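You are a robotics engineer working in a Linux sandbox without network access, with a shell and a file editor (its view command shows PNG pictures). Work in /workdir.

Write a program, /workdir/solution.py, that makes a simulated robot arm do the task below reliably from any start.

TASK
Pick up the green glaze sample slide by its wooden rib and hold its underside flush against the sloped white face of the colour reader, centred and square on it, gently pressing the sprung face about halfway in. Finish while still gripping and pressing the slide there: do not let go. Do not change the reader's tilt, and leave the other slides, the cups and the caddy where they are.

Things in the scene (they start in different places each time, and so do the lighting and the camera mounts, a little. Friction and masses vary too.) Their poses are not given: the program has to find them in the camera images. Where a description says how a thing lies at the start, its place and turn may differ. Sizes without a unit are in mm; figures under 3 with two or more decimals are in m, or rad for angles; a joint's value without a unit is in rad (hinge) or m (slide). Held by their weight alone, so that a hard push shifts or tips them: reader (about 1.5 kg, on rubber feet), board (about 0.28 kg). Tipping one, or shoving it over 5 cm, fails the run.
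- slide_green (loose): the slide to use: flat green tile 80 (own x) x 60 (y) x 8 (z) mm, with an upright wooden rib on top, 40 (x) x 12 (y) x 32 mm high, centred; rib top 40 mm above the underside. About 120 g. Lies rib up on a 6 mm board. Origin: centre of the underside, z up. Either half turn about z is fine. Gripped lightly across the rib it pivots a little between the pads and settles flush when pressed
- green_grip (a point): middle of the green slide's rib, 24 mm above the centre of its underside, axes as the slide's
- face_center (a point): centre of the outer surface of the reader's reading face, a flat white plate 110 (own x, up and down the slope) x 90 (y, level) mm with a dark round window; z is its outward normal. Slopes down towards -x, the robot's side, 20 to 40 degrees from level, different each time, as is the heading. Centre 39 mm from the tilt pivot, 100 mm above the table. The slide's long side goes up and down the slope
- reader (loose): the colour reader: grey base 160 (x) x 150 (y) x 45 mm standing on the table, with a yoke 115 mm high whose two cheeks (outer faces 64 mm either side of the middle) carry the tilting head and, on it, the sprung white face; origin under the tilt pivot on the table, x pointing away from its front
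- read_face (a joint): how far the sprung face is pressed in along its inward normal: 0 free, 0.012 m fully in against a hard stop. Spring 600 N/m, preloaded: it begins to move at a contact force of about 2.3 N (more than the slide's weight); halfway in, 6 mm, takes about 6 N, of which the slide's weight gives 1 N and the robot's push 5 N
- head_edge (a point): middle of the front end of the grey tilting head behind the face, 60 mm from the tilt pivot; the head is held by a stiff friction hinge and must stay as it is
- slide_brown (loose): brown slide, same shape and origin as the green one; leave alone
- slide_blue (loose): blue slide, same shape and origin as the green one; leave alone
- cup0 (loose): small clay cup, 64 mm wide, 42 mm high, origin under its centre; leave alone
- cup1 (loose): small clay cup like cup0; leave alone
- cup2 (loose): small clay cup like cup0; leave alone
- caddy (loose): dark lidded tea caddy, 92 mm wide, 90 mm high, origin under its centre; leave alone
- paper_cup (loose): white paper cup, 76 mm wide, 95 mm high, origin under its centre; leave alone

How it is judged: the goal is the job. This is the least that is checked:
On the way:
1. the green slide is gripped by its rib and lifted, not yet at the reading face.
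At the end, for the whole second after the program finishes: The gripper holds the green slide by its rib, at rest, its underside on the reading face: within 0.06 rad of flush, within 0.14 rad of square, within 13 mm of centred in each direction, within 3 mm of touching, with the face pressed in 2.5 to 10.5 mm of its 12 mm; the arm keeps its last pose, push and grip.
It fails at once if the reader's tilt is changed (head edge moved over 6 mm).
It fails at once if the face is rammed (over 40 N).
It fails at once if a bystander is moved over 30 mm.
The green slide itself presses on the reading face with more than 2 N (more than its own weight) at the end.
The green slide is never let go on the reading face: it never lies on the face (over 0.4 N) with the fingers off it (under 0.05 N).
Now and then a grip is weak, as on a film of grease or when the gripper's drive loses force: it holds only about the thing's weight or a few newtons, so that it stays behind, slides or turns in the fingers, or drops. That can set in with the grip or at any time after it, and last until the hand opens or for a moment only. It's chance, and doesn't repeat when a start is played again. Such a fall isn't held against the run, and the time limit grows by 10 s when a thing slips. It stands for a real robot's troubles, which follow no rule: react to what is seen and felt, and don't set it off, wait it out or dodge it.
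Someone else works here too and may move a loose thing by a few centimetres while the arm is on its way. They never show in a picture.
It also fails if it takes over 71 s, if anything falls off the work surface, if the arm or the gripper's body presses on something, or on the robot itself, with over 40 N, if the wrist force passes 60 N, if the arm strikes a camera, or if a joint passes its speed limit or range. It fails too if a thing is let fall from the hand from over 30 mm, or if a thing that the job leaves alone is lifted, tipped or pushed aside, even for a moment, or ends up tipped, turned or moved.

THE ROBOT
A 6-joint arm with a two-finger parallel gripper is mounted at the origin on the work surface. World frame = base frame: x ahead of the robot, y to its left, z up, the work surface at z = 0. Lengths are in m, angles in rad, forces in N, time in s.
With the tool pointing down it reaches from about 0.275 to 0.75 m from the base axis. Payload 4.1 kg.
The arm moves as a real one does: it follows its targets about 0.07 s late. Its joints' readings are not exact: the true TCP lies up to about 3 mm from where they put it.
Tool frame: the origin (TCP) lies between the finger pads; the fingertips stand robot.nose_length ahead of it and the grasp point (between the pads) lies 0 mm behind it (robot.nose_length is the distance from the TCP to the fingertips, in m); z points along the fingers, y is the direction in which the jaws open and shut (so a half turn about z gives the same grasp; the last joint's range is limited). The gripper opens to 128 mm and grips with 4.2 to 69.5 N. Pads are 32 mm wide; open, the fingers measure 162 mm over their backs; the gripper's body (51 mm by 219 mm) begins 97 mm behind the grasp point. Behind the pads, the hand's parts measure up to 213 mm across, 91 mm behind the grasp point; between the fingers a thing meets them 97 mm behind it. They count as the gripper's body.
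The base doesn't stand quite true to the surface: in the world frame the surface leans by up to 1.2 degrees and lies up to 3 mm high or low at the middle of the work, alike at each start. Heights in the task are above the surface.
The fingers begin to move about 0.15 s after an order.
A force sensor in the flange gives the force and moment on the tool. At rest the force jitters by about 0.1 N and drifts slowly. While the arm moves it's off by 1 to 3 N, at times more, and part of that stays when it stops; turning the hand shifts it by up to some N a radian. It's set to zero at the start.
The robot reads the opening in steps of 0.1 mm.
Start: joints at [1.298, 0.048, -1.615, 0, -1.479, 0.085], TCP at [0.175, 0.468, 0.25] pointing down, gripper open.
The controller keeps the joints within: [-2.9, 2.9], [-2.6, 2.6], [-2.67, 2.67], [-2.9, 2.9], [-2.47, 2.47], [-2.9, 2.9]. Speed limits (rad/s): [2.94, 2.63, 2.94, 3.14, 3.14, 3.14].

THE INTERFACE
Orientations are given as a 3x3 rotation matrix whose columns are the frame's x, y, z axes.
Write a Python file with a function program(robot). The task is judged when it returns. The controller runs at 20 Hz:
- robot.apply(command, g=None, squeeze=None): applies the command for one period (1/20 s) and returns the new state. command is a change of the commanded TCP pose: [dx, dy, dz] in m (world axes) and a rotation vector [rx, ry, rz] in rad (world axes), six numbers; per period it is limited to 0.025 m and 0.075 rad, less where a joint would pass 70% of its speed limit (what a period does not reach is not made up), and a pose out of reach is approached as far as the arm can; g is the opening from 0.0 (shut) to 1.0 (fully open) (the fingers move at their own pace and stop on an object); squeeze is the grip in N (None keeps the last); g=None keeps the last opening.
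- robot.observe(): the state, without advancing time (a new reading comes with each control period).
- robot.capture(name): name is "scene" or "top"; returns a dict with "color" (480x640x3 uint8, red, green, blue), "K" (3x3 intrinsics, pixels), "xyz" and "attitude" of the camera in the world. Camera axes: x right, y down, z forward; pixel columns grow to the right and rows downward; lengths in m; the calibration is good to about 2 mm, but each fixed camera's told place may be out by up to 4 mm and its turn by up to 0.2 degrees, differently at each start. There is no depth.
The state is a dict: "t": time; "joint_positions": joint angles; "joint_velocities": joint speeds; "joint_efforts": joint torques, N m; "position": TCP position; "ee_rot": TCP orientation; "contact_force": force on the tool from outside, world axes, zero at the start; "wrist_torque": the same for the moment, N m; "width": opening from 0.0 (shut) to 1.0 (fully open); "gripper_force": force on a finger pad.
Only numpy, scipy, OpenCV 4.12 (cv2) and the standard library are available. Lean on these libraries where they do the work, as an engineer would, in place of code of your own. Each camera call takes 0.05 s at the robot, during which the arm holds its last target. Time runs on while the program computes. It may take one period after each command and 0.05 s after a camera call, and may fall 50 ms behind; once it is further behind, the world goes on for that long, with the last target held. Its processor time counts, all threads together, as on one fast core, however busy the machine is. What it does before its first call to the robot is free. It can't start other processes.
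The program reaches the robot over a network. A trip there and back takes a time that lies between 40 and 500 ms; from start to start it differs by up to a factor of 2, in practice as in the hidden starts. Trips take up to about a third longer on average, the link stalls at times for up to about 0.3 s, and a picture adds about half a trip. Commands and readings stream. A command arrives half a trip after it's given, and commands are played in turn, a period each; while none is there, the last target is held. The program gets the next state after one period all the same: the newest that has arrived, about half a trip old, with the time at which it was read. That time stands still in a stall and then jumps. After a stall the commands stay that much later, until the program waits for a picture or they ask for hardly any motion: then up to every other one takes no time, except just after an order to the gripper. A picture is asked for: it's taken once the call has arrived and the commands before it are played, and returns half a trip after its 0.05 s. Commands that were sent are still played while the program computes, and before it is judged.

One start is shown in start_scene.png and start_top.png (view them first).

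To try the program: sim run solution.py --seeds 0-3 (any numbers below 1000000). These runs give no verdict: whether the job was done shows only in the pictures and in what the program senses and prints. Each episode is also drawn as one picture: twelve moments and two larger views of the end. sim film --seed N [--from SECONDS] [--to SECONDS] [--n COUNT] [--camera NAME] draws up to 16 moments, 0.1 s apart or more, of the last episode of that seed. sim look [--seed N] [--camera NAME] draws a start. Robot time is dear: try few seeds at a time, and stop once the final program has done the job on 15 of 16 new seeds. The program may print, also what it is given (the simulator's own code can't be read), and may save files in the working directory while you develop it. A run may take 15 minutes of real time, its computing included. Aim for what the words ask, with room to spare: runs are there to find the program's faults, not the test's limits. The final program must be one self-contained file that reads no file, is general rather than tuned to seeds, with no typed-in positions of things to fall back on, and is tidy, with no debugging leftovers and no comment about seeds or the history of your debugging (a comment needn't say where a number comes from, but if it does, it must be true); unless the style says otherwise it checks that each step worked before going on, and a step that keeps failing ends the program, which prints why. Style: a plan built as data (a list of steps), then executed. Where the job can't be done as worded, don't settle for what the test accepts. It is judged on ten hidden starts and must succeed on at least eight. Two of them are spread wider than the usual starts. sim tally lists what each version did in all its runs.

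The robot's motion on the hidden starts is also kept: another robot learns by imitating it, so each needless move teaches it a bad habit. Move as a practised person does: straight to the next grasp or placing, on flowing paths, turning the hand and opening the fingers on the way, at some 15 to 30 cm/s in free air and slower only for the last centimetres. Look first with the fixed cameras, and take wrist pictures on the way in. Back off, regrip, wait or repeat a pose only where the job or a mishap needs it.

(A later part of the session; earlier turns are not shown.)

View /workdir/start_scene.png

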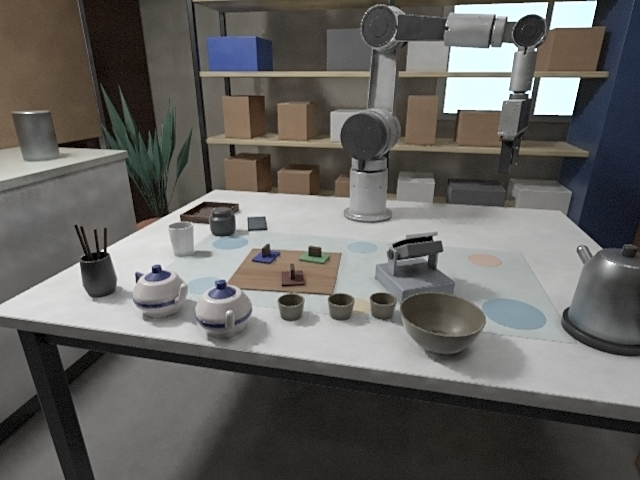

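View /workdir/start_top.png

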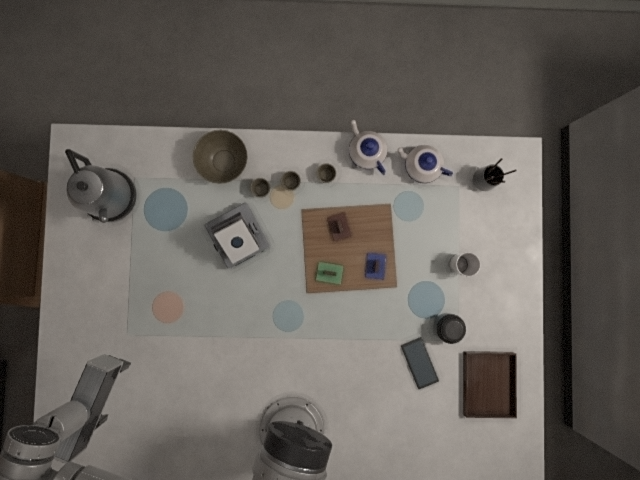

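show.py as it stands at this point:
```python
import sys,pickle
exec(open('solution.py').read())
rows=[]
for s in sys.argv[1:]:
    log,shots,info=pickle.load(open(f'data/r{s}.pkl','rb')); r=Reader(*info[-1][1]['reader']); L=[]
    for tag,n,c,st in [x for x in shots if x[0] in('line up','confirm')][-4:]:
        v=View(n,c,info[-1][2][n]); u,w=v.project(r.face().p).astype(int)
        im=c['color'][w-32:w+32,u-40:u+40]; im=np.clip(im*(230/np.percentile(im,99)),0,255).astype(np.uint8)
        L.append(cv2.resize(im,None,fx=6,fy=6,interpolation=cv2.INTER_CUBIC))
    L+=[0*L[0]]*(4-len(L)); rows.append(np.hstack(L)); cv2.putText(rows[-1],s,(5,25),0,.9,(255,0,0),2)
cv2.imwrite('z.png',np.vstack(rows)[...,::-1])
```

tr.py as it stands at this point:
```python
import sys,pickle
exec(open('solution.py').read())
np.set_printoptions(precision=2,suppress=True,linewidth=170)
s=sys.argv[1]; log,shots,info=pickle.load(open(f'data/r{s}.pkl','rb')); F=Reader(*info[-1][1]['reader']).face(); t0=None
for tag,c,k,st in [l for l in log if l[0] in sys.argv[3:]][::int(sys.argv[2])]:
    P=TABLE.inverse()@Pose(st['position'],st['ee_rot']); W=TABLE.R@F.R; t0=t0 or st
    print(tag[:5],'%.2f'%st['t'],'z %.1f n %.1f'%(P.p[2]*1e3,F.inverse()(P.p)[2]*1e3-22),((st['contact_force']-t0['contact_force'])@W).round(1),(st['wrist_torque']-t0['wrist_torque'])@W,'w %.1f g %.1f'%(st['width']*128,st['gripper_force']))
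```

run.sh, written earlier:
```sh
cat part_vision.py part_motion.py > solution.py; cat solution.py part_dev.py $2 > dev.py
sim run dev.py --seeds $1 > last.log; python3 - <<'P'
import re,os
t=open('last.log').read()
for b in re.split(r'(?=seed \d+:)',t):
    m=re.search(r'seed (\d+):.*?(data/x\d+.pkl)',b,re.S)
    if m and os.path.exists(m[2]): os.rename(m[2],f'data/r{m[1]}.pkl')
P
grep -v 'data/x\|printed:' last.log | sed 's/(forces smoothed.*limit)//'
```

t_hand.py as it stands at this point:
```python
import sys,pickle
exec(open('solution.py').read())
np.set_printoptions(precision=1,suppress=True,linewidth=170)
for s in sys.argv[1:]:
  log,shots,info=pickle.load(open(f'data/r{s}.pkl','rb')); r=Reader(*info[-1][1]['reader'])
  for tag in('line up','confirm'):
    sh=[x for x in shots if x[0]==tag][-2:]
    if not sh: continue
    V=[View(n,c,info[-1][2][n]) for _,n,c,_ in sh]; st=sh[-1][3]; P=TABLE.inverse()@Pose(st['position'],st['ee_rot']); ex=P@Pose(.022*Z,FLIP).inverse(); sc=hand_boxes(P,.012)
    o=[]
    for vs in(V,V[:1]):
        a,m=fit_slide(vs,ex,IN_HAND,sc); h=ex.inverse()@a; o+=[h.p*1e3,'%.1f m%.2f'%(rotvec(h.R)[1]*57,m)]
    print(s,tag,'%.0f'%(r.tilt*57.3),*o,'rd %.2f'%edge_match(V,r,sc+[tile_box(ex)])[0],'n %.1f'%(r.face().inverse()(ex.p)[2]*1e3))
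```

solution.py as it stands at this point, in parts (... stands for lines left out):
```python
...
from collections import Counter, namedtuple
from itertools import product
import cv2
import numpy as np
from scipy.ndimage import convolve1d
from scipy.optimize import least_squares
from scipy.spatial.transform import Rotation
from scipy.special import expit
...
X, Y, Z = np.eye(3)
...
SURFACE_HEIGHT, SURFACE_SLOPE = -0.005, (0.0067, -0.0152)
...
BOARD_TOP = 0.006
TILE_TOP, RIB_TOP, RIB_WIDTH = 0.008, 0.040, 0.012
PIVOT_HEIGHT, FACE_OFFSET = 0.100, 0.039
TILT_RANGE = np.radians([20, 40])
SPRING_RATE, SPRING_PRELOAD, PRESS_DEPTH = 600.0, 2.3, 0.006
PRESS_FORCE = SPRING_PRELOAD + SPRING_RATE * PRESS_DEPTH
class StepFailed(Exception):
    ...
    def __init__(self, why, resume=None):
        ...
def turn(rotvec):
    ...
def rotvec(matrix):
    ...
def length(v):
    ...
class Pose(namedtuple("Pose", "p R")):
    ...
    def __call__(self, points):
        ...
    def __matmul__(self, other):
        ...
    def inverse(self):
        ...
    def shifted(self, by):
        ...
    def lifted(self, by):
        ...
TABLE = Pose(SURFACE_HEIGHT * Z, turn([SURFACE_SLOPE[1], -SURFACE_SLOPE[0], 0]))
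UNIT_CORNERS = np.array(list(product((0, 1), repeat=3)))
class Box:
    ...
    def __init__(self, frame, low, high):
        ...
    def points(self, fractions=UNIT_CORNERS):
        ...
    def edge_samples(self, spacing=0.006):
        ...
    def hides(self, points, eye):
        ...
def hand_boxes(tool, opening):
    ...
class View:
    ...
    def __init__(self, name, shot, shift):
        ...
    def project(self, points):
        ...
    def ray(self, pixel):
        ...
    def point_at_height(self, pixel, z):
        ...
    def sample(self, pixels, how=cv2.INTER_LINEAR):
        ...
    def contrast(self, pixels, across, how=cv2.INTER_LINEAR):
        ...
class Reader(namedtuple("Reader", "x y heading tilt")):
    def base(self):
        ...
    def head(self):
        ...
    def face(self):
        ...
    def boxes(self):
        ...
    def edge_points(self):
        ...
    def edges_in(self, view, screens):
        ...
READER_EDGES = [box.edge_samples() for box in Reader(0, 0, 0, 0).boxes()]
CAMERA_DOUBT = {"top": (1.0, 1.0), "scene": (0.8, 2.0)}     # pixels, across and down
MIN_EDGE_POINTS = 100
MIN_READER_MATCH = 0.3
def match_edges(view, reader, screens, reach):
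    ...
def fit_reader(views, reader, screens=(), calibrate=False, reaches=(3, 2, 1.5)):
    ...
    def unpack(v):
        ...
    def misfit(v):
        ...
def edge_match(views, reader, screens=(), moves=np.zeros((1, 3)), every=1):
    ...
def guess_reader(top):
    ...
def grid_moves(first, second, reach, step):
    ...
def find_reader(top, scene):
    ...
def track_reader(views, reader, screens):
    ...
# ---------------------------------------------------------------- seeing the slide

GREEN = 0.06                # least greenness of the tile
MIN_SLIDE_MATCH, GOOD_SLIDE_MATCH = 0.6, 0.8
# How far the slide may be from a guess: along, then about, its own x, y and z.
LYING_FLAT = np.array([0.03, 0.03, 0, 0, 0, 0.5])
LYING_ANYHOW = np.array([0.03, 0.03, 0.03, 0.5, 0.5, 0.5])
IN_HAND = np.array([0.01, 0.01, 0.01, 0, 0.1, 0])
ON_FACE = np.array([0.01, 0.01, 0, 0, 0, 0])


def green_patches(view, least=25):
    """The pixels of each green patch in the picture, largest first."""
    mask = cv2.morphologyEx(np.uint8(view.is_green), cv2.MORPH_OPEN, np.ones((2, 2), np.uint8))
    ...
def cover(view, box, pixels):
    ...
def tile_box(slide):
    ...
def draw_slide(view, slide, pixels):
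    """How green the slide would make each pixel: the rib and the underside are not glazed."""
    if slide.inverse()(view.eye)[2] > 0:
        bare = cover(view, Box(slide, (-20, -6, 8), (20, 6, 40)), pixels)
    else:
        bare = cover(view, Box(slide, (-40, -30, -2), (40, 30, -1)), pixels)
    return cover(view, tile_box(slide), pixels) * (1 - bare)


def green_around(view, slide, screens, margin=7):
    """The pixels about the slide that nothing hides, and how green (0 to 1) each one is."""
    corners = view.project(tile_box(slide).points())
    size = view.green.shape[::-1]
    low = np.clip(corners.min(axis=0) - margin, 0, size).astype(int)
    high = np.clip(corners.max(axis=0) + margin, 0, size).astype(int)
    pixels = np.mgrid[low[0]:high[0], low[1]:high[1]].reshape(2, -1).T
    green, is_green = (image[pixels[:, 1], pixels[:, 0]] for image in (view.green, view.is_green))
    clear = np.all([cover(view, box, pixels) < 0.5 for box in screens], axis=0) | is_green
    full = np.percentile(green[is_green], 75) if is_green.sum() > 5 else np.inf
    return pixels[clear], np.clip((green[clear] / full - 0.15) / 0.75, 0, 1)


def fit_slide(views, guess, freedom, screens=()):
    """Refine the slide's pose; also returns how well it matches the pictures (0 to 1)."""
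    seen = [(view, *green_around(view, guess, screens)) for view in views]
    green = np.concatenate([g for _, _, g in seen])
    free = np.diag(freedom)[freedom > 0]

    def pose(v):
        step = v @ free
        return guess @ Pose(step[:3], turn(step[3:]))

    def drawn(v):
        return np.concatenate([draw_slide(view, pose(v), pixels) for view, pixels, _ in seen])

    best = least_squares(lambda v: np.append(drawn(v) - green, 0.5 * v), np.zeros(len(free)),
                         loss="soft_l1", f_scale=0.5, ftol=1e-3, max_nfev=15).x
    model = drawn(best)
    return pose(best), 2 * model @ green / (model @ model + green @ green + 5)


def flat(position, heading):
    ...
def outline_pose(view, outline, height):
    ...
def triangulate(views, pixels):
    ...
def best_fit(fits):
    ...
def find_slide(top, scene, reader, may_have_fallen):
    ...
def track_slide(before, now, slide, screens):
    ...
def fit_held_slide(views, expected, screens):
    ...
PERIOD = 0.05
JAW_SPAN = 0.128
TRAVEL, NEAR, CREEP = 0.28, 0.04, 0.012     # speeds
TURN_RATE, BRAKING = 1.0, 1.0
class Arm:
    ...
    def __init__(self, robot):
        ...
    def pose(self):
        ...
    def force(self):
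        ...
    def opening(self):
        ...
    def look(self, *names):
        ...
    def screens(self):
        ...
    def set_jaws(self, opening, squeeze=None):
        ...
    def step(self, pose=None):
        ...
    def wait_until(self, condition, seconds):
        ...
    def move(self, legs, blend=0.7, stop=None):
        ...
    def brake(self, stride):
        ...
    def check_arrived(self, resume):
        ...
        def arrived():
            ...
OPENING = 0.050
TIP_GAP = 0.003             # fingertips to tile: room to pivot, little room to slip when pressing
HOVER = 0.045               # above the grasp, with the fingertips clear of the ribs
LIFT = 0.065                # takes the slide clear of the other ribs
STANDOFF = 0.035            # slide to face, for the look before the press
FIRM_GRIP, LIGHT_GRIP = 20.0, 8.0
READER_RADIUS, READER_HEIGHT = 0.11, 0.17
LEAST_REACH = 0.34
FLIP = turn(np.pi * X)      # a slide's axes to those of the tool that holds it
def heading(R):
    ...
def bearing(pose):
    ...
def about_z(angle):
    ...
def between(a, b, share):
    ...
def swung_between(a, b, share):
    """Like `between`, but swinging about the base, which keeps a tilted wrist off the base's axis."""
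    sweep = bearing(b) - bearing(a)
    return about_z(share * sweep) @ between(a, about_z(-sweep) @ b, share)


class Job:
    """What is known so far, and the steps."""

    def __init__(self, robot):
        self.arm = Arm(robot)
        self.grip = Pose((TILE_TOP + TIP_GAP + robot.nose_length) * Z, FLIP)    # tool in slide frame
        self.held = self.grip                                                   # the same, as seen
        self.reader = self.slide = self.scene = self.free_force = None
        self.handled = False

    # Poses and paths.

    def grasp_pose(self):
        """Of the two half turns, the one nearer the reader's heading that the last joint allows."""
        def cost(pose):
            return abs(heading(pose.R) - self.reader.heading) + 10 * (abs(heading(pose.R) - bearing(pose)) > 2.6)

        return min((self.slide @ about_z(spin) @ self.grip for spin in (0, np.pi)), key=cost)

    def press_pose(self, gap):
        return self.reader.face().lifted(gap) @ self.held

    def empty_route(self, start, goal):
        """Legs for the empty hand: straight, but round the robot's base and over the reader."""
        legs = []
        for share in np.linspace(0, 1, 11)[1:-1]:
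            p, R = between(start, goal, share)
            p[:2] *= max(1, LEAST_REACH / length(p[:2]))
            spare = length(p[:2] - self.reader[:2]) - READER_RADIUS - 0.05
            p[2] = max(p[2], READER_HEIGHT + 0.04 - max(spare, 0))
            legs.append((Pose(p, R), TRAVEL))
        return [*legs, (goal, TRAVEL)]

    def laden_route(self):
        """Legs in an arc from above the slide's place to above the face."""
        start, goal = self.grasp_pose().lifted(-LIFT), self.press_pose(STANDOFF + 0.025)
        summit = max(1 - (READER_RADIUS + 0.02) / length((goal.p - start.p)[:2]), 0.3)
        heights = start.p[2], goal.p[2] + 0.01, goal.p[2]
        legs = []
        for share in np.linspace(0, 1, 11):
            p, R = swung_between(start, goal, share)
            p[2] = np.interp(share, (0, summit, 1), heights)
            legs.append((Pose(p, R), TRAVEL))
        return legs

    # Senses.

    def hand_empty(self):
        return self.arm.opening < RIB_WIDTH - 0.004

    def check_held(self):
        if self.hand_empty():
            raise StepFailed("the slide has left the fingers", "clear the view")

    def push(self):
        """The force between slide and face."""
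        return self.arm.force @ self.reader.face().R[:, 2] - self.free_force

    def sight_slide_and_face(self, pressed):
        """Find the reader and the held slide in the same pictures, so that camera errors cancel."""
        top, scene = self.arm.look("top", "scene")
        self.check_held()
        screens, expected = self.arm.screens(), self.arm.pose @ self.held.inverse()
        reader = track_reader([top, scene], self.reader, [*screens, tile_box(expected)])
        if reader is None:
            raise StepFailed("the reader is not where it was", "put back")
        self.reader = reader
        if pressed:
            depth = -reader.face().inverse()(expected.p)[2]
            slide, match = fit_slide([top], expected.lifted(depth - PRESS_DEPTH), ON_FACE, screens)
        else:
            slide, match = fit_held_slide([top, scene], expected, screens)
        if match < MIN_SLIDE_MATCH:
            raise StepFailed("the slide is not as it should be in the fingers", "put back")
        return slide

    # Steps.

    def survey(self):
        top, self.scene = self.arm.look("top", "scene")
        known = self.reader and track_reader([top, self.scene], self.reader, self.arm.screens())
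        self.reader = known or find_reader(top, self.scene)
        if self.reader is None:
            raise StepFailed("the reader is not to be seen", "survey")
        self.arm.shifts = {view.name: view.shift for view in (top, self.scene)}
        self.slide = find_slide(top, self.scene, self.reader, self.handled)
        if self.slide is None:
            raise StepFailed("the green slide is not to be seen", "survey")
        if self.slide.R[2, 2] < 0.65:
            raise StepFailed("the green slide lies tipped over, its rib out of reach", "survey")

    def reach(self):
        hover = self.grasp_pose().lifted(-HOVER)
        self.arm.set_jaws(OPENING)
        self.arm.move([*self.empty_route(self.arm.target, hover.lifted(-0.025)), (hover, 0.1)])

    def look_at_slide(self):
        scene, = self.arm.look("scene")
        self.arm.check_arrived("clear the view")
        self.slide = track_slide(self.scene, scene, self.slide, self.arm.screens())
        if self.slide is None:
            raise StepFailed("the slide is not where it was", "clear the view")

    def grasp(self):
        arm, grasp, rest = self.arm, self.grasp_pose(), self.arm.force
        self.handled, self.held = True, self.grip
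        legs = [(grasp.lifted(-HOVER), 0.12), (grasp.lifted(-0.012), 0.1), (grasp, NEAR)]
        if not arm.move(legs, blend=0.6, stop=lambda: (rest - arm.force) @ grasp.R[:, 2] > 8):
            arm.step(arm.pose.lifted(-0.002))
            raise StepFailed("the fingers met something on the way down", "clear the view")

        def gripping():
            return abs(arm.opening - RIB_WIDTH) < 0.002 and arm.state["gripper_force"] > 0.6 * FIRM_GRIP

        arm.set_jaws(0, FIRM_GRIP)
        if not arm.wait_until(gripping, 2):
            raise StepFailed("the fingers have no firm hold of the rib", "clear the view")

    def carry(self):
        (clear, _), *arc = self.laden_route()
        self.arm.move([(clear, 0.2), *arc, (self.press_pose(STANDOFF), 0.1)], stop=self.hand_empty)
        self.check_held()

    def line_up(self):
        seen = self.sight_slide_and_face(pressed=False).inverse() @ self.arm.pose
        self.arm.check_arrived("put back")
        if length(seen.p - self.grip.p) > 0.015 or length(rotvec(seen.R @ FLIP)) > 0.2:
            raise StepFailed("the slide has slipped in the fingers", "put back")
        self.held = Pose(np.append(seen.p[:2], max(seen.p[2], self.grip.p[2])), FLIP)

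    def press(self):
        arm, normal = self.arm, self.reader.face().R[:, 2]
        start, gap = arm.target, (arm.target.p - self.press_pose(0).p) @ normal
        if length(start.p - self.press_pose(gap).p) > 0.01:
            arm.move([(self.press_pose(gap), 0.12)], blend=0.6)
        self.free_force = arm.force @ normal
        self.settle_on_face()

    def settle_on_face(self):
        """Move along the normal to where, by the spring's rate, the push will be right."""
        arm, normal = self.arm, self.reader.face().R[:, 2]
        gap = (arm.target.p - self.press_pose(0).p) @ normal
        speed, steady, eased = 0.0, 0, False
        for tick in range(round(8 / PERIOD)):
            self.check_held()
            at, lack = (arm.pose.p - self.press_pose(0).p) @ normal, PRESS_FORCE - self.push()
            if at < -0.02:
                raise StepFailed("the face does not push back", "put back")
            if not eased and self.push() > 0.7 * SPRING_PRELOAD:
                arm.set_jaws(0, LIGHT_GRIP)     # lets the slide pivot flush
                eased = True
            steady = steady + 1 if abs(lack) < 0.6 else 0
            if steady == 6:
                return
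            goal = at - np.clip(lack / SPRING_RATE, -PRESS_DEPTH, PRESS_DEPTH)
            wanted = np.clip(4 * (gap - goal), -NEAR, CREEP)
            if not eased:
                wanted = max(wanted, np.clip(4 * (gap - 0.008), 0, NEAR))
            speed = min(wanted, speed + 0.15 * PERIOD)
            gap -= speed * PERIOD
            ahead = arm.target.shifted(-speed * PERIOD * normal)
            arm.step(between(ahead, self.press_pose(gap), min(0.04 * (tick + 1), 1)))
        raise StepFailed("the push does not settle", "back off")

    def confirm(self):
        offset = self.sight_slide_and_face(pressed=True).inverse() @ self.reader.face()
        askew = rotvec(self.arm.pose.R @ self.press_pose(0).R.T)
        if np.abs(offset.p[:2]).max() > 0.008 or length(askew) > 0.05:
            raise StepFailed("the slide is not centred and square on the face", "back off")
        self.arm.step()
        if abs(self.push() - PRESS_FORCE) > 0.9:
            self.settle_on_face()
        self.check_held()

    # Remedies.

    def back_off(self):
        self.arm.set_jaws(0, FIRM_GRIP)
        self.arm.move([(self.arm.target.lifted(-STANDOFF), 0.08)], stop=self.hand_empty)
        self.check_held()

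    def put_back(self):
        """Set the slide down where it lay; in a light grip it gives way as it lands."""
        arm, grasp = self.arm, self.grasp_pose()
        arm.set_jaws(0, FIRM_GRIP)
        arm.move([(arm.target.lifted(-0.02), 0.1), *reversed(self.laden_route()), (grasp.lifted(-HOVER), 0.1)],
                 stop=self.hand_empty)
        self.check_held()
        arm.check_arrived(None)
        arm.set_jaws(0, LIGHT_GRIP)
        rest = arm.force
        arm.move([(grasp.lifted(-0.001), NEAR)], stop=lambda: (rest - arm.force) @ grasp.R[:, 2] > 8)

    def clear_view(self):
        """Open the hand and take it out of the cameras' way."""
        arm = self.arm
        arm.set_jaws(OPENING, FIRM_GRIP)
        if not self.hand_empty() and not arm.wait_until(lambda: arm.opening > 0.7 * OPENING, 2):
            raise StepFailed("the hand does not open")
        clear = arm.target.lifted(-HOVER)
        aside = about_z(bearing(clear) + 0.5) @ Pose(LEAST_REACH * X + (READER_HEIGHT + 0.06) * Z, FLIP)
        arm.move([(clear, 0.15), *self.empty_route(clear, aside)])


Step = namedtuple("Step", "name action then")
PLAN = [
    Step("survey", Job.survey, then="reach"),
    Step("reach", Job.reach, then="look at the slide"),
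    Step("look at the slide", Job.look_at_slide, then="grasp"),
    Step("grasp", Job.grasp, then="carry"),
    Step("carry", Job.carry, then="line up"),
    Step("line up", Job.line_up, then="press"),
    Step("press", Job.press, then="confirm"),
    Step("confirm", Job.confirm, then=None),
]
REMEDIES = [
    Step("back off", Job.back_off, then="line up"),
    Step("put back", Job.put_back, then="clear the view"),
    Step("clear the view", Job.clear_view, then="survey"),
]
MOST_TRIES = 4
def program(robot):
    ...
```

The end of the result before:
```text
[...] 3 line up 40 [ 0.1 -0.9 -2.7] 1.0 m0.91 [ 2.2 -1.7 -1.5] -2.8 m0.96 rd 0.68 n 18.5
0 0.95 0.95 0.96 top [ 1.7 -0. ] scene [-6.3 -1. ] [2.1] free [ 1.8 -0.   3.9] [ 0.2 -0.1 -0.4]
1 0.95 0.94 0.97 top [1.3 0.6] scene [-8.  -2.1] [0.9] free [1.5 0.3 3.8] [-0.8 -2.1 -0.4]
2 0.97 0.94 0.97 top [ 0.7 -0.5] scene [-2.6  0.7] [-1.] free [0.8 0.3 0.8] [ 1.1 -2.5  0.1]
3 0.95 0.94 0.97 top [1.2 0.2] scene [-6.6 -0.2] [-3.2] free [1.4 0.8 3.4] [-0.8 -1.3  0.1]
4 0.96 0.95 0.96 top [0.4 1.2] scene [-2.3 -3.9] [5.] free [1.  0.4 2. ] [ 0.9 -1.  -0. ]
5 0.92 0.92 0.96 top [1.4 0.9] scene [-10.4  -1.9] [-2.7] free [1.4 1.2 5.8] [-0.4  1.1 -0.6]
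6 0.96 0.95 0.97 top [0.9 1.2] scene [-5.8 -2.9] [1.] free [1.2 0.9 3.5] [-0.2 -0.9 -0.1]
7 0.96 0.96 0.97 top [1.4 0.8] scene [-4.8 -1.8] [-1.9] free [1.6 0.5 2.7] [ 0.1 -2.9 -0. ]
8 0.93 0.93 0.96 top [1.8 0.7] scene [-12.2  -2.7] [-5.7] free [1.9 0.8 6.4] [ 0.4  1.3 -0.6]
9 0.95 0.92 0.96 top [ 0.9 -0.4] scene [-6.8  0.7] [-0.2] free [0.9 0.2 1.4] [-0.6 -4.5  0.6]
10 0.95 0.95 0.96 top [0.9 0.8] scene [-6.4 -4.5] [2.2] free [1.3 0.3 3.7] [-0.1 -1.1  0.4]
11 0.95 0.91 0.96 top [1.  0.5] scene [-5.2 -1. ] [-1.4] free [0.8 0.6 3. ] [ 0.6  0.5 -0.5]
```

```bash
cd /workdir; sed -i 's/1.3) + 20)/1.3) + 80)/' part_vision.py; bash run.sh 3-10 | grep -v drawn; python3 show.py 3 4 5 6 7
```

View /workdir/z.png

```text
seed 3: ran (62.53 s, 1.75 s of it while the program computed)
  peaks : {'wrist_N': 3.52, 'joint_speed': 0.63}
    line up slide in face [-4.6  1.  32.1] [-0.  13.3 -0.2] in hand [-5.9  0.3 -3.6] reader moved [-0.1  0.   0.1] tilt 39.6
    'line up' failed: the slide has slipped in the fingers; going on with 'put back'.
    line up slide in face [-4.4  1.2 32. ] [-0.  13.4 -0.1] in hand [-5.4  0.6 -3.5] reader moved [-0.1 -0.1  0.1] tilt 39.6
    'line up' failed: the slide has slipped in the fingers; going on with 'put back'.
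    line up slide in face [-4.3  1.2 32.3] [-0.  13.4 -0.2] in hand [-5.7  0.4 -3.6] reader moved [-0.1 -0.   0.1] tilt 39.6
    'line up' failed: the slide has slipped in the fingers; going on with 'put back'.
    line up slide in face [-4.3  1.2 32.2] [ 0.  13.4 -0.1] in hand [-5.8  0.5 -3.6] reader moved [-0.2 -0.   0.1] tilt 39.6
    Giving up at 'line up': the slide has slipped in the fingers.
    survey@0.0 reach@0.8 look at the slide@4.5 grasp@4.9 carry@6.7 line up@9.6 put back@10.7 clear the view@15.2 survey@17.9 reach@19.0 look at the slide@21.1 grasp@21.6 carry@23.4 line up@26.2 put back@27.3 clear the view@31.8 survey@34.5 reach@35.6 look at the slide@37.8 grasp@38.2 carry@40.0 line up@42.9 put back@44.0 clear the view@48.5 survey@51.3 reach@52.4 look at the slide@54.5 grasp@55.0 carry@56.7 line up@59.6 end@60.7
seed 4: ran (17.08 s, 0.25 s of it while the program computed)
  peaks : {'wrist_N': 6.02, 'joint_speed': 0.22}
    line up slide in face [ 3.7  1.5 36. ] [-0.1 -1.1 -0.1] in hand [ 1.9  0.8 -0.1] reader moved [ 0.1 -0.1  0.1] tilt 39.1
    confirm slide in face [ 0.2  1.2 -6. ] [-0.2 -0.1 -0.2] in hand [1.5 1.2 0. ] reader moved [0.7 0.  0.3] tilt 39.1
    Holding the slide on the face with 5.6 N.
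    survey@0.0 reach@0.9 look at the slide@4.4 grasp@5.0 carry@6.8 line up@9.5 press@10.5 confirm@14.1 end@15.2
    push 5.75 grip 8.0 opening 11.9
seed 5: ran (14.79 s, 0.25 s of it while the program computed)
  peaks : {'wrist_N': 5.44, 'joint_speed': 0.39}
    line up slide in face [-1.6 -0.4 36.6] [-0.  -1.1 -0. ] in hand [-2.5 -0.4  0.8] reader moved [-0.  0.  0.] tilt 25.0
    confirm slide in face [ 0.3  0.5 -6. ] [ 0.1 -0.1  0.1] in hand [-3.1 -0.3 -0.8] reader moved [ 0.2  0.  -0.2] tilt 25.0
    Holding the slide on the face with 5.6 N.
    survey@0.0 reach@0.6 look at the slide@3.9 grasp@4.2 carry@6.0 line up@8.5 press@9.2 confirm@12.3 end@13.0
    push 5.55 grip 8.0 opening 11.9
seed 6: ran (16.21 s, 0.23 s of it while the program computed)
  peaks : {'wrist_N': 5.16, 'joint_speed': 0.44}
    line up slide in face [-1.6 -0.4 37.3] [0.  0.1 0. ] in hand [-2.5 -0.3  1.4] reader moved [ 0.1  0.1 -0.1] tilt 22.2
    confirm slide in face [ 0.5  1.9 -6. ] [ 0.1 -0.1  0.1] in hand [-2.5  0.9  0.1] reader moved [ 0.3 -0.2 -0.2] tilt 22.2
    Holding the slide on the face with 6.0 N.
    survey@0.0 reach@0.6 look at the slide@4.4 grasp@4.7 carry@6.5 line up@9.6 press@10.2 confirm@13.7 end@14.4
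    push 5.99 grip 8.0 opening 11.9
seed 7: ran (17.45 s, 0.22 s of it while the program computed)
  peaks : {'wrist_N': 4.3, 'joint_speed': 0.42}
    line up slide in face [-1.3  0.6 34.3] [-0.1  1.7 -0.2] in hand [-2.3 -0.  -1.3] reader moved [-0.2 -0.   0.2] tilt 32.6
    confirm slide in face [-2.4  2.5 -6. ] [-0.  -0.1 -0.1] in hand [-4.3  1.7 -2.7] reader moved [ 0.4 -0.2  0.1] tilt 32.6
    Holding the slide on the face with 5.6 N.
    survey@0.0 reach@0.8 look at the slide@4.3 grasp@4.7 carry@6.5 line up@9.9 press@10.8 confirm@14.7 end@15.6
    push 5.65 grip 8.0 opening 11.9
seed 8: ran (16.72 s, 0.32 s of it while the program computed)
  peaks : {'wrist_N': 5.37, 'joint_speed': 0.27}
    line up slide in face [ 0.4 -1.7 34.6] [ 0.1 -2.6  0.3] in hand [-0.4 -1.7 -1.4] reader moved [ 0.1  0.1 -0.3] tilt 22.4
    confirm slide in face [ 1.4  1.9 -6. ] [-0.1 -0.1 -0.2] in hand [-0.2 -0.8 -1.8] reader moved [ 0.9 -0.2  0.2] tilt 22.4
    Holding the slide on the face with 5.7 N.
    survey@0.0 reach@0.9 look at the slide@4.1 grasp@4.7 carry@6.6 line up@9.3 press@10.3 confirm@13.7 end@14.8
    push 5.64 grip 8.0 opening 11.9
seed 9: ran (25.61 s, 0.69 s of it while the program computed)
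  peaks : {'wrist_N': 5.93, 'joint_speed': 0.26}
    'carry' failed: the slide has left the fingers; going on with 'clear the view'.
    line up slide in face [-2.2  1.1 35. ] [-0.1  4.2 -0.2] in hand [-3.   0.3 -1. ] reader moved [ 0.6 -0.1  0.2] tilt 35.4
    confirm slide in face [-2.2  2.3 -6. ] [-0.  -0.1 -0. ] in hand [-3.6  1.8 -4.3] reader moved [ 0.5 -0.2  0.1] tilt 35.4
    Holding the slide on the face with 5.7 N.
    survey@0.0 reach@0.7 look at the slide@4.5 grasp@4.9 carry@6.7 clear the view@7.8 survey@9.9 reach@11.1 look at the slide@13.4 grasp@13.8 carry@15.6 line up@18.8 press@19.6 confirm@22.9 end@23.8
    push 5.76 grip 8.0 opening 11.9
seed 10: ran (16.8 s, 0.33 s of it while the program computed)
  peaks : {'wrist_N': 4.96, 'joint_speed': 0.25}
    line up slide in face [ 4.5 -0.3 35.4] [ 0.  -1.4  0. ] in hand [ 3.4 -0.5 -0.7] reader moved [ 0.1  0.  -0. ] tilt 26.5
    confirm slide in face [ 0.2  3.4 -6. ] [-0.1 -0.1 -0.2] in hand [ 2.6  1.9 -3.7] reader moved [ 0.7 -0.3  0.3] tilt 26.5
    Holding the slide on the face with 5.7 N.
    survey@0.0 reach@0.7 look at the slide@4.4 grasp@4.8 carry@6.6 line up@10.1 press@10.9 confirm@14.0 end@15.0
    push 5.74 grip 8.0 opening 11.9
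8 run
```

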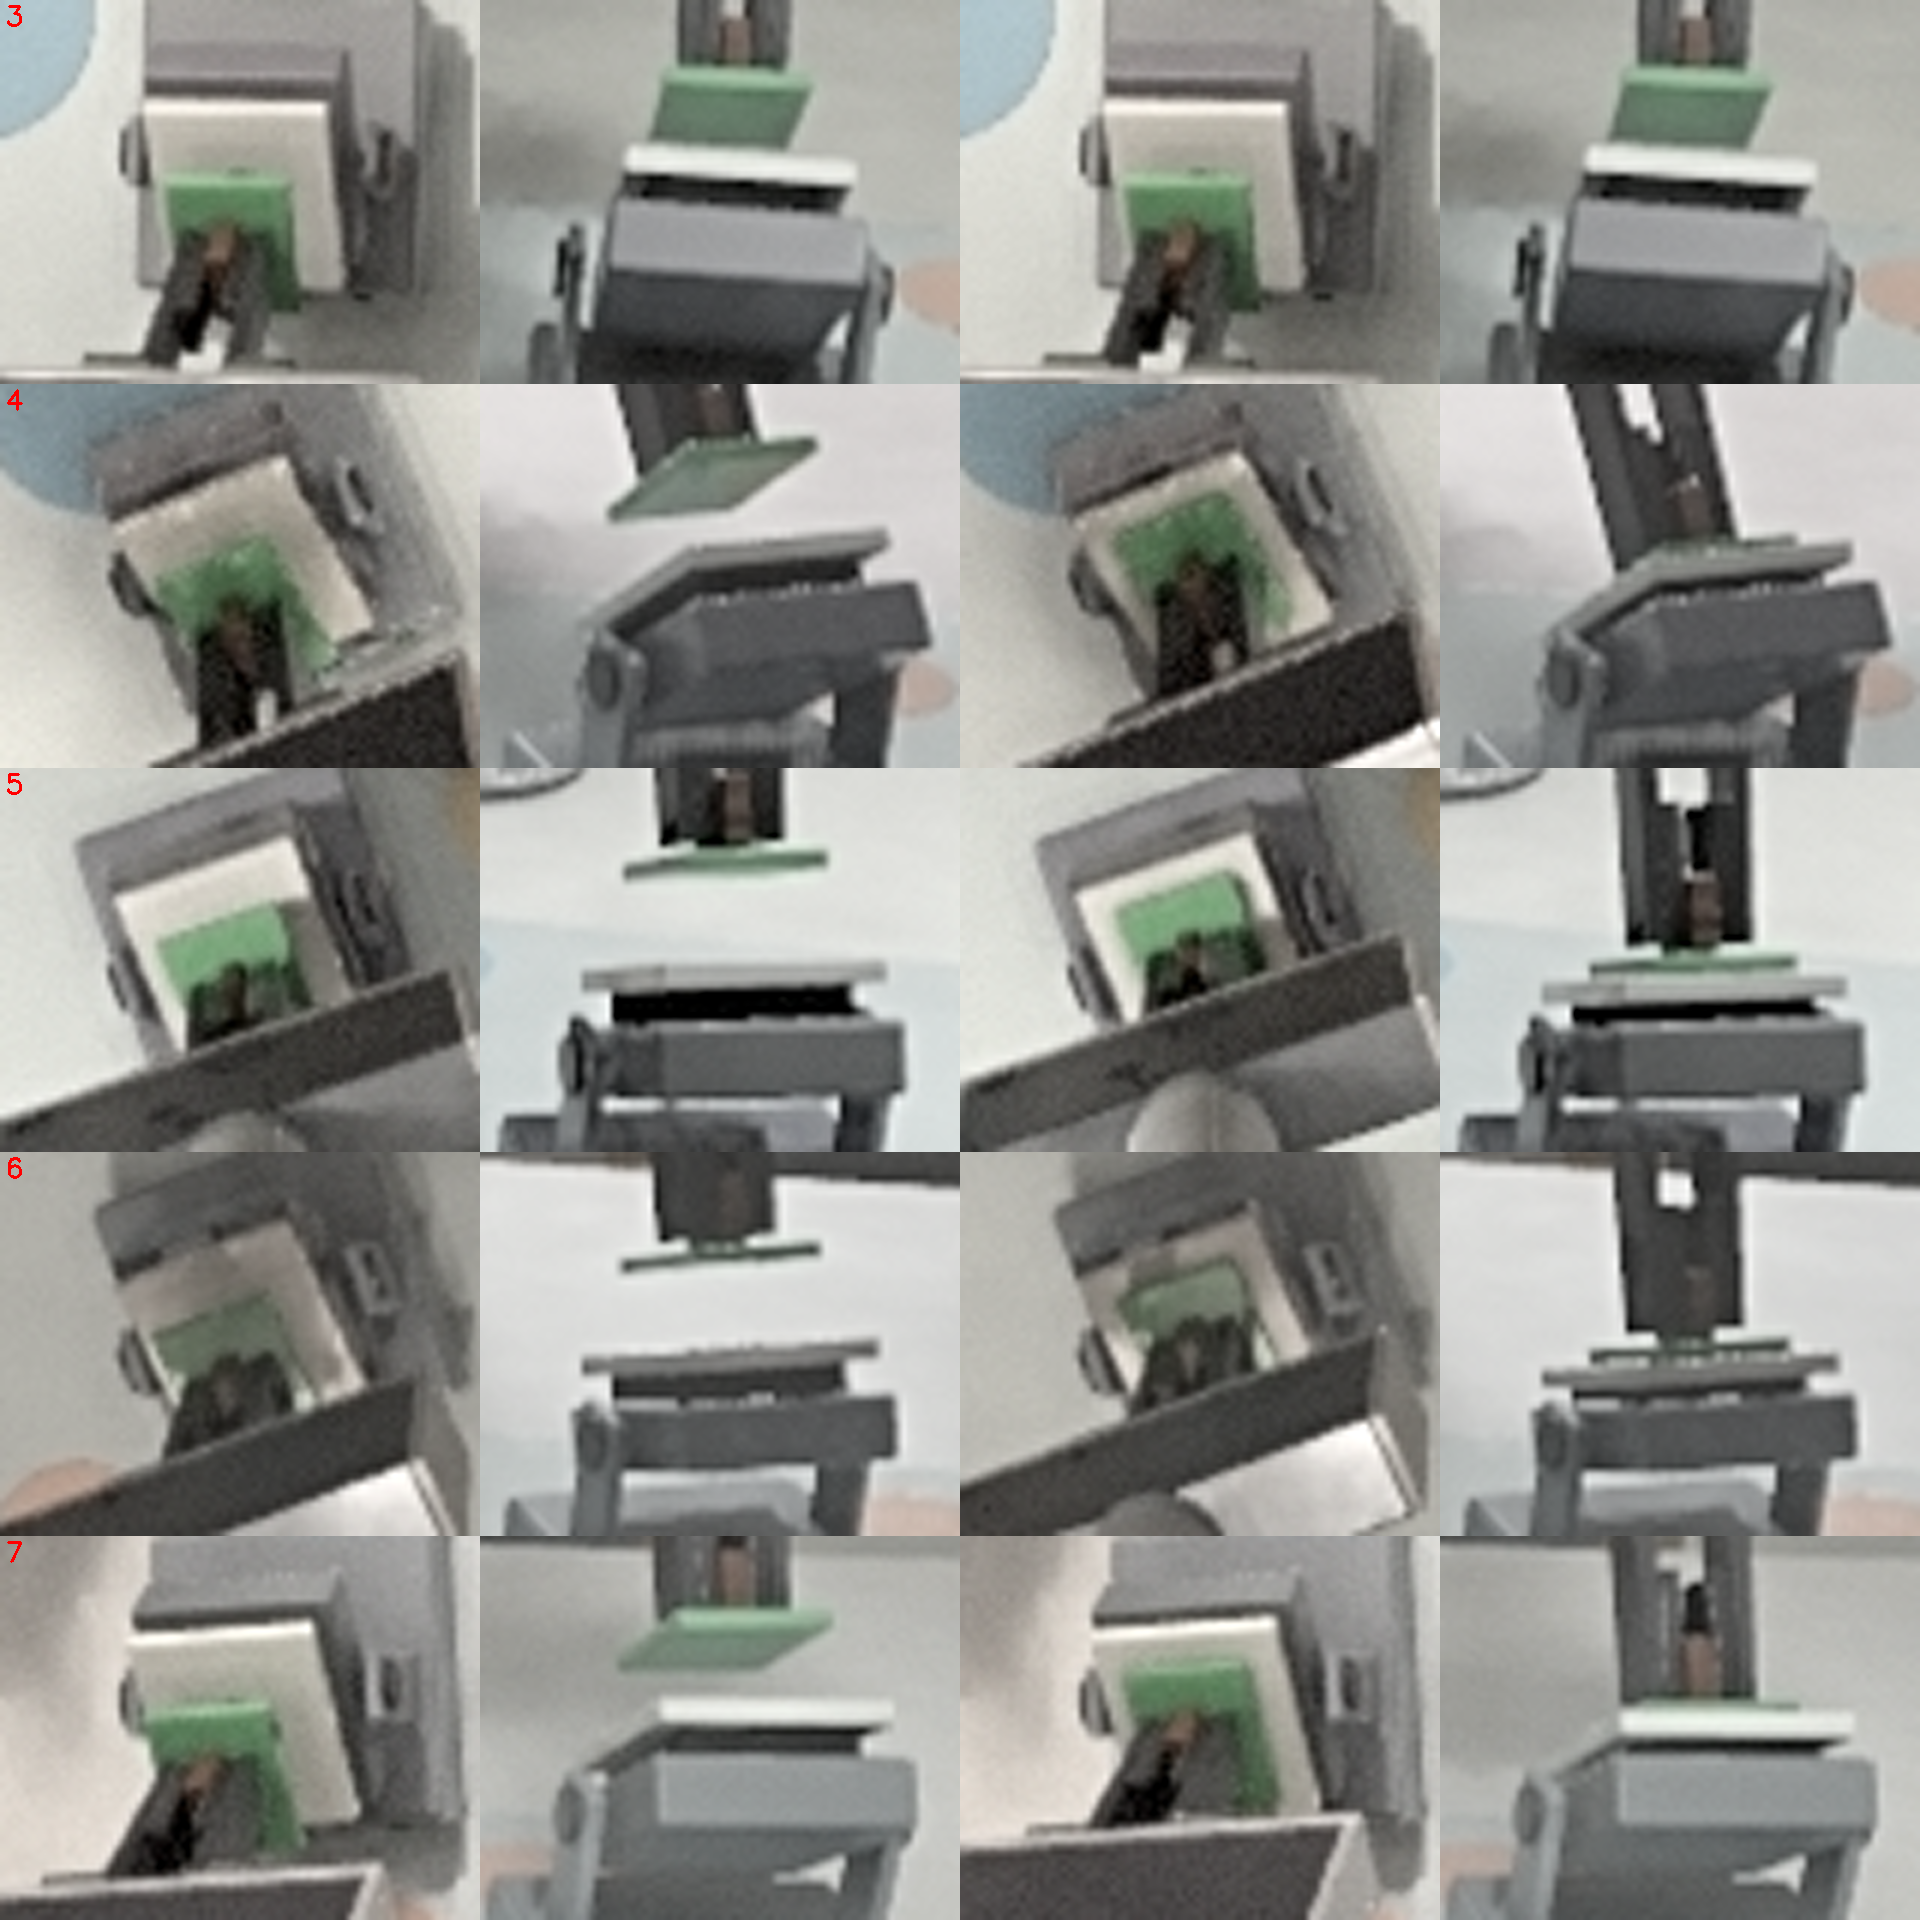

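```bash
cd /workdir; python3 tr.py 9 2 carry | head -12; python3 tr.py 7 3 press after
python3 - <<'E'
s=open('part_vision.py').read()
a=s.index('    """How green the slide would make'); b=s.index("def green_around")
s=s[:a]+'''    """How green the slide would make each pixel."""
    eye = slide.inverse()(view.eye)
    if eye[2] > 0:
        plain = cover(view, Box(slide, (-20, -6, 8), (20, 6, 40)), pixels)
    else:   # at a grazing angle the underside mirrors its surroundings and loses its colour
        mirroring = np.interp(-eye[2] / length(eye), (0.1, 0.35), (0.9, 0))
        plain = mirroring * cover(view, Box(slide, (-40, -30, -2), (40, 30, -1)), pixels)
    return cover(view, tile_box(slide), pixels) * (1 - plain)


'''+s[b:]
s=s.replace('''    clear = np.all([cover(view, box, pixels) < 0.5 for box in screens], axis=0) | is_green
''','''    beyond = view.eye + view.ray(pixels) * view.camera.inverse()(slide.p)[2]
    clear = ~np.any([box.hides(beyond, view.eye) for box in screens], axis=0) | is_green
''') if 0 else s
s=s.replace('''def fit_slide(views, guess, freedom, screens=()):
    """Refine the slide's pose; also returns how well it matches the pictures (0 to 1)."""
    seen = [(view, *green_around(view, guess, screens)) for view in views]
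''','''def fit_slide(views, guess, freedom, screens=()):
    """Refine the slide's pose; also returns how well it matches the pictures (0 to 1)."""
    tile = tile_box(guess).points(np.array(list(product(np.linspace(0, 1, 7), np.linspace(0, 1, 7), (0, 1)))))
    seen = [(view, *green_around(view, guess, [box for box in screens if box.hides(tile, view.eye).any()]))
            for view in views]
''')
s=s.replace("IN_HAND = np.array([0.01, 0.01, 0.01, 0, 0.1, 0])","IN_HAND = np.array([0.005, 0.005, 0.005, 0, 0.02, 0])")
open('part_vision.py','w').write(s)
s=open('part_motion.py').read()
s=s.replace("fit_held_slide([top, scene], expected, screens)","fit_held_slide([top, scene], expected, [*screens, *reader.boxes()])")
s=s.replace('''            raise StepFailed("the slide has left the fingers", "clear the view")''','''            raise StepFailed("the slide has left the fingers", "reopen")''')
s=s.replace('way down", "clear the view")','way down", "reopen")').replace('of the rib", "clear the view")','of the rib", "reopen")')
a=s.index("    def clear_view"); b=s.index('Step = namedtuple')
s=s[:a]+'''    def reopen(self):
        """Open the hand and, if it is still near the slide's place, hover there for a new grasp."""
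        arm, hover = self.arm, self.grasp_pose().lifted(-HOVER)
        arm.set_jaws(OPENING, FIRM_GRIP)
        if not self.hand_empty() and not arm.wait_until(lambda: arm.opening > 0.5 * OPENING, 2):
            raise StepFailed("the hand does not open")
        if length(arm.target.p - hover.p) > 0.15 or self.slide.R[2, 2] < 0.98:
            raise StepFailed("the slide may lie anywhere", "clear the view")
        arm.move([(hover, 0.15)])

    def clear_view(self):
        """Take the hand up and aside, out of the cameras' way."""
        clear = self.arm.target.lifted(-0.02)
        aside = about_z(bearing(clear) + 0.5) @ Pose(LEAST_REACH * X + (READER_HEIGHT + 0.06) * Z, FLIP)
        self.arm.move([(clear, 0.15), *self.empty_route(clear, aside)])


'''+s[b:]
s=s.replace('''Job.put_back, then="clear the view"),
''','''Job.put_back, then="reopen"),
    Step("reopen", Job.reopen, then="look at the slide"),
''')
open('part_motion.py','w').write(s)
s=open('t_hand.py').read()
s=s.replace("for tag in('line up','confirm')","for tag in('line up',)").replace("for vs in(V,V[:1])","for vs in(V,)").replace("fit_slide(vs,ex,IN_HAND,sc)","fit_held_slide(vs,ex,sc+r.boxes())")
s=s.replace("    print(s,tag","""    for d in(Pose(.015*Z,np.eye(3)),Pose(.012*X+.008*Z,turn(-.3*Y))):
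        a,m=fit_held_slide(V,ex@d,sc+r.boxes()); h=ex.inverse()@a; o+=['|',h.p*1e3,'%.1f m%.2f'%(rotvec(h.R)[1]*57,m)]
    print(s,tag""")
open('t_hand.py','w').write(s)
E
cat part_vision.py part_motion.py > solution.py; python3 t_hand.py `seq 0 10`
```

```text
carry 6.78 z 28.7 n -4.4 [0. 0. 0.] [0. 0. 0.] w 11.9 g 20.0
carry 6.88 z 28.7 n -4.4 [-0.6 -0.5 -0.6] [-0.02 -0.02  0.01] w 11.9 g 20.0
carry 6.97 z 28.6 n -4.5 [-1.5 -0.5 -1.8] [-0.04 -0.    0.05] w 11.9 g 5.6
carry 7.08 z 28.5 n -4.5 [-1.7 -0.6 -2.1] [-0.03  0.02  0.03] w 11.9 g 5.5
carry 7.17 z 28.6 n -4.3 [-2.1 -0.7 -3.2] [ 0.02 -0.05  0.  ] w 11.9 g 5.5
carry 7.28 z 31.5 n -1.0 [-3.1 -0.5 -4. ] [ 0.03  0.02 -0.02] w 11.9 g 5.5
carry 7.38 z 39.8 n 6.0 [-2.9 -0.6 -4.1] [ 0.11  0.02 -0.07] w 11.9 g 5.5
carry 7.48 z 57.0 n 19.0 [-3.2 -1.  -2.5] [ 0.02  0.05 -0.02] w 10.1 g 0.0
carry 7.58 z 74.5 n 30.9 [-2.7 -0.8 -1.6] [ 0.02  0.06 -0.01] w 1.5 g 0.0
carry 7.68 z 92.8 n 40.9 [-2.3 -1.4 -1.2] [ 0.01  0.06 -0.01] w 0.5 g 0.0
carry 7.78 z 103.9 n 44.2 [-2.4 -0.9 -1.4] [ 0.05  0.1  -0.03] w 0.5 g 0.0
carry 15.68 z 28.8 n -4.1 [0.4 0.5 0.1] [ 0.03  0.01 -0.04] w 11.9 g 20.0
press 10.82 z 181.9 n 35.8 [0. 0. 0.] [0. 0. 0.] w 11.9 g 20.0
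press 10.97 z 181.9 n 35.8 [ 0.1 -0.1  0. ] [-0.01 -0.01  0.  ] w 11.9 g 20.0
press 11.12 z 182.0 n 35.8 [-0.1  0.1 -0. ] [-0.03 -0.    0.01] w 11.9 g 20.0
press 11.27 z 180.0 n 33.2 [ 0.1 -0.4  1.1] [-0.01 -0.01 -0.01] w 11.9 g 20.0
press 11.37 z 176.1 n 28.7 [-0.2 -0.   0.1] [-0.   -0.01 -0.  ] w 11.9 g 20.0
press 11.37 z 176.1 n 28.7 [-0.2 -0.   0.1] [-0.   -0.01 -0.  ] w 11.9 g 20.0
press 11.72 z 167.2 n 18.4 [ 0.3 -0.8  0.4] [-0.01  0.01 -0.02] w 11.9 g 20.0
press 11.87 z 168.7 n 19.0 [-0.4  0.1  0.8] [ 0.   -0.01  0.01] w 11.9 g 20.0
press 12.02 z 165.0 n 14.7 [ 0.  -0.1  0. ] [-0.02  0.01  0.01] w 11.9 g 20.0
press 12.17 z 161.6 n 11.4 [ 0.3 -0.3 -0. ] [-0.02 -0.    0.  ] w 11.9 g 20.0
press 12.32 z 161.4 n 10.9 [ 0.3 -0.4  0. ] [-0.01 -0.01 -0.01] w 11.9 g 20.0
press 12.47 z 161.4 n 10.6 [-0.2 -0.3  0.3] [-0.02  0.   -0.01] w 11.9 g 20.0
press 12.62 z 160.3 n 9.3 [ 0.2 -0.   0.1] [-0.01 -0.02 -0.  ] w 11.9 g 20.0
press 12.77 z 158.2 n 7.1 [0.1 0.2 0.1] [-0.   -0.01 -0.01] w 11.9 g 20.0
press 12.92 z 157.2 n 5.9 [0.2 0.1 0.3] [-0.01 -0.02 -0.01] w 11.9 g 20.0
press 13.07 z 157.0 n 5.5 [ 0.1 -0.3  0.4] [-0.02 -0.    0.01] w 11.9 g 20.0
press 13.22 z 156.1 n 4.3 [ 0.2 -0.4  0.1] [-0.02 -0.01 -0.  ] w 11.9 g 20.0
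press 13.35 z 154.6 n 2.7 [ 0.2 -0.4  0.3] [-0.02 -0.    0.  ] w 11.9 g 20.0
press 13.51 z 153.4 n 1.3 [-0.4 -0.5  3.2] [-0.14  0.04 -0.03] w 11.9 g 20.0
press 13.67 z 152.8 n 0.6 [-0.5 -0.7  3.6] [-0.18  0.08 -0.02] w 11.9 g 20.0
press 13.81 z 152.0 n -0.5 [-0.4 -0.8  4.3] [-0.19  0.08 -0.02] w 11.9 g 8.0
press 13.97 z 150.9 n -1.8 [ 0.  -0.4  4.5] [-0.15 -0.11 -0.  ] w 11.9 g 8.0
press 14.11 z 150.5 n -2.2 [-0.1 -0.4  4.6] [-0.15 -0.08 -0.02] w 11.9 g 8.0
press 14.27 z 150.4 n -2.3 [-0.7 -0.3  4.9] [-0.17 -0.   -0.03] w 11.9 g 8.0
press 14.41 z 150.3 n -2.5 [-0.6 -0.7  5.2] [-0.22  0.06 -0.01] w 11.9 g 8.0
press 14.56 z 149.8 n -3.1 [ 0.  -0.2  5.2] [-0.14 -0.12 -0.  ] w 11.9 g 8.0
after 15.65 z 149.6 n -3.3 [0.5 0.3 5.6] [-0.02 -0.22  0.02] w 11.9 g 8.0
after 15.80 z 149.6 n -3.3 [0.2 0.3 5.4] [-0.01 -0.24  0.02] w 11.9 g 8.0
0 line up 23 [ 1.5  0.  -1.1] -2.9 m0.94 | [ 1.2  0.1 -1. ] -1.6 m0.95 | [ 8.1 -1.   7.1] -14.1 m0.92 rd 0.73 n 22.8
1 line up 29 [-1.3  2.1  3.1] 0.4 m0.95 | [ 3.3 -0.1 10.1] -5.2 m0.91 | [-1.4  1.9  3.5] 0.9 m0.95 rd 0.68 n 22.6
2 line up 30 [-1.2  1.  -0.9] -1.5 m0.93 | [-3.4  0.9  6.2] 21.5 m0.93 | [ 9.2 -0.9  8.8] -11.8 m0.91 rd 0.69 n 22.4
3 line up 40 [ 3.4 -1.   1.1] 0.6 m0.96 | [ 3.5 -1.1  1.2] 0.6 m0.97 | [ 3.7 -1.1  1.2] 0.5 m0.97 rd 0.68 n 35.8
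4 line up 39 [ 3.6 -0.2  4. ] 0.6 m0.95 | [ 2.8 -0.4  3.7] 1.2 m0.95 | [ 3.6 -0.5  4.2] 1.0 m0.95 rd 0.62 n 36.5
5 line up 25 [-2.3 -0.3  1. ] -1.3 m0.92 | [-2.3 -0.5  8.7] 13.4 m0.93 | [-2.3 -0.5  1.6] -0.3 m0.92 rd 0.71 n 35.9
6 line up 22 [-1.9 -0.5  2. ] -1.2 m0.94 | [-2.4 -0.3  1.6] 0.2 m0.96 | [-2.3 -0.3  1.6] 0.2 m0.96 rd 0.69 n 36.0
7 line up 33 [-0.2 -0.8  0.4] -1.8 m0.96 | [-0.3 -1.   0.4] -1.9 m0.96 | [-0.1 -1.   0.5] -2.2 m0.96 rd 0.63 n 35.8
8 line up 22 [-0.3 -1.7 -0.9] -2.6 m0.90 | [-0.4 -1.9 -0.9] -2.1 m0.91 | [ 5.9 -4.6  5.8] -17.8 m0.89 rd 0.67 n 36.2
9 line up 35 [-0.4 -0.  -0.4] -1.2 m0.95 | [-0.4 -0.2 -0.1] -1.3 m0.95 | [-0.2 -0.2 -0.2] -1.3 m0.95 rd 0.64 n 36.3
10 line up 27 [ 3.4 -0.6 -0.3] -1.4 m0.93 | [ 3.4 -0.5 -0.5] -1.2 m0.94 | [ 3.5 -0.5 -0.5] -1.2 m0.94 rd 0.66 n 36.2
```

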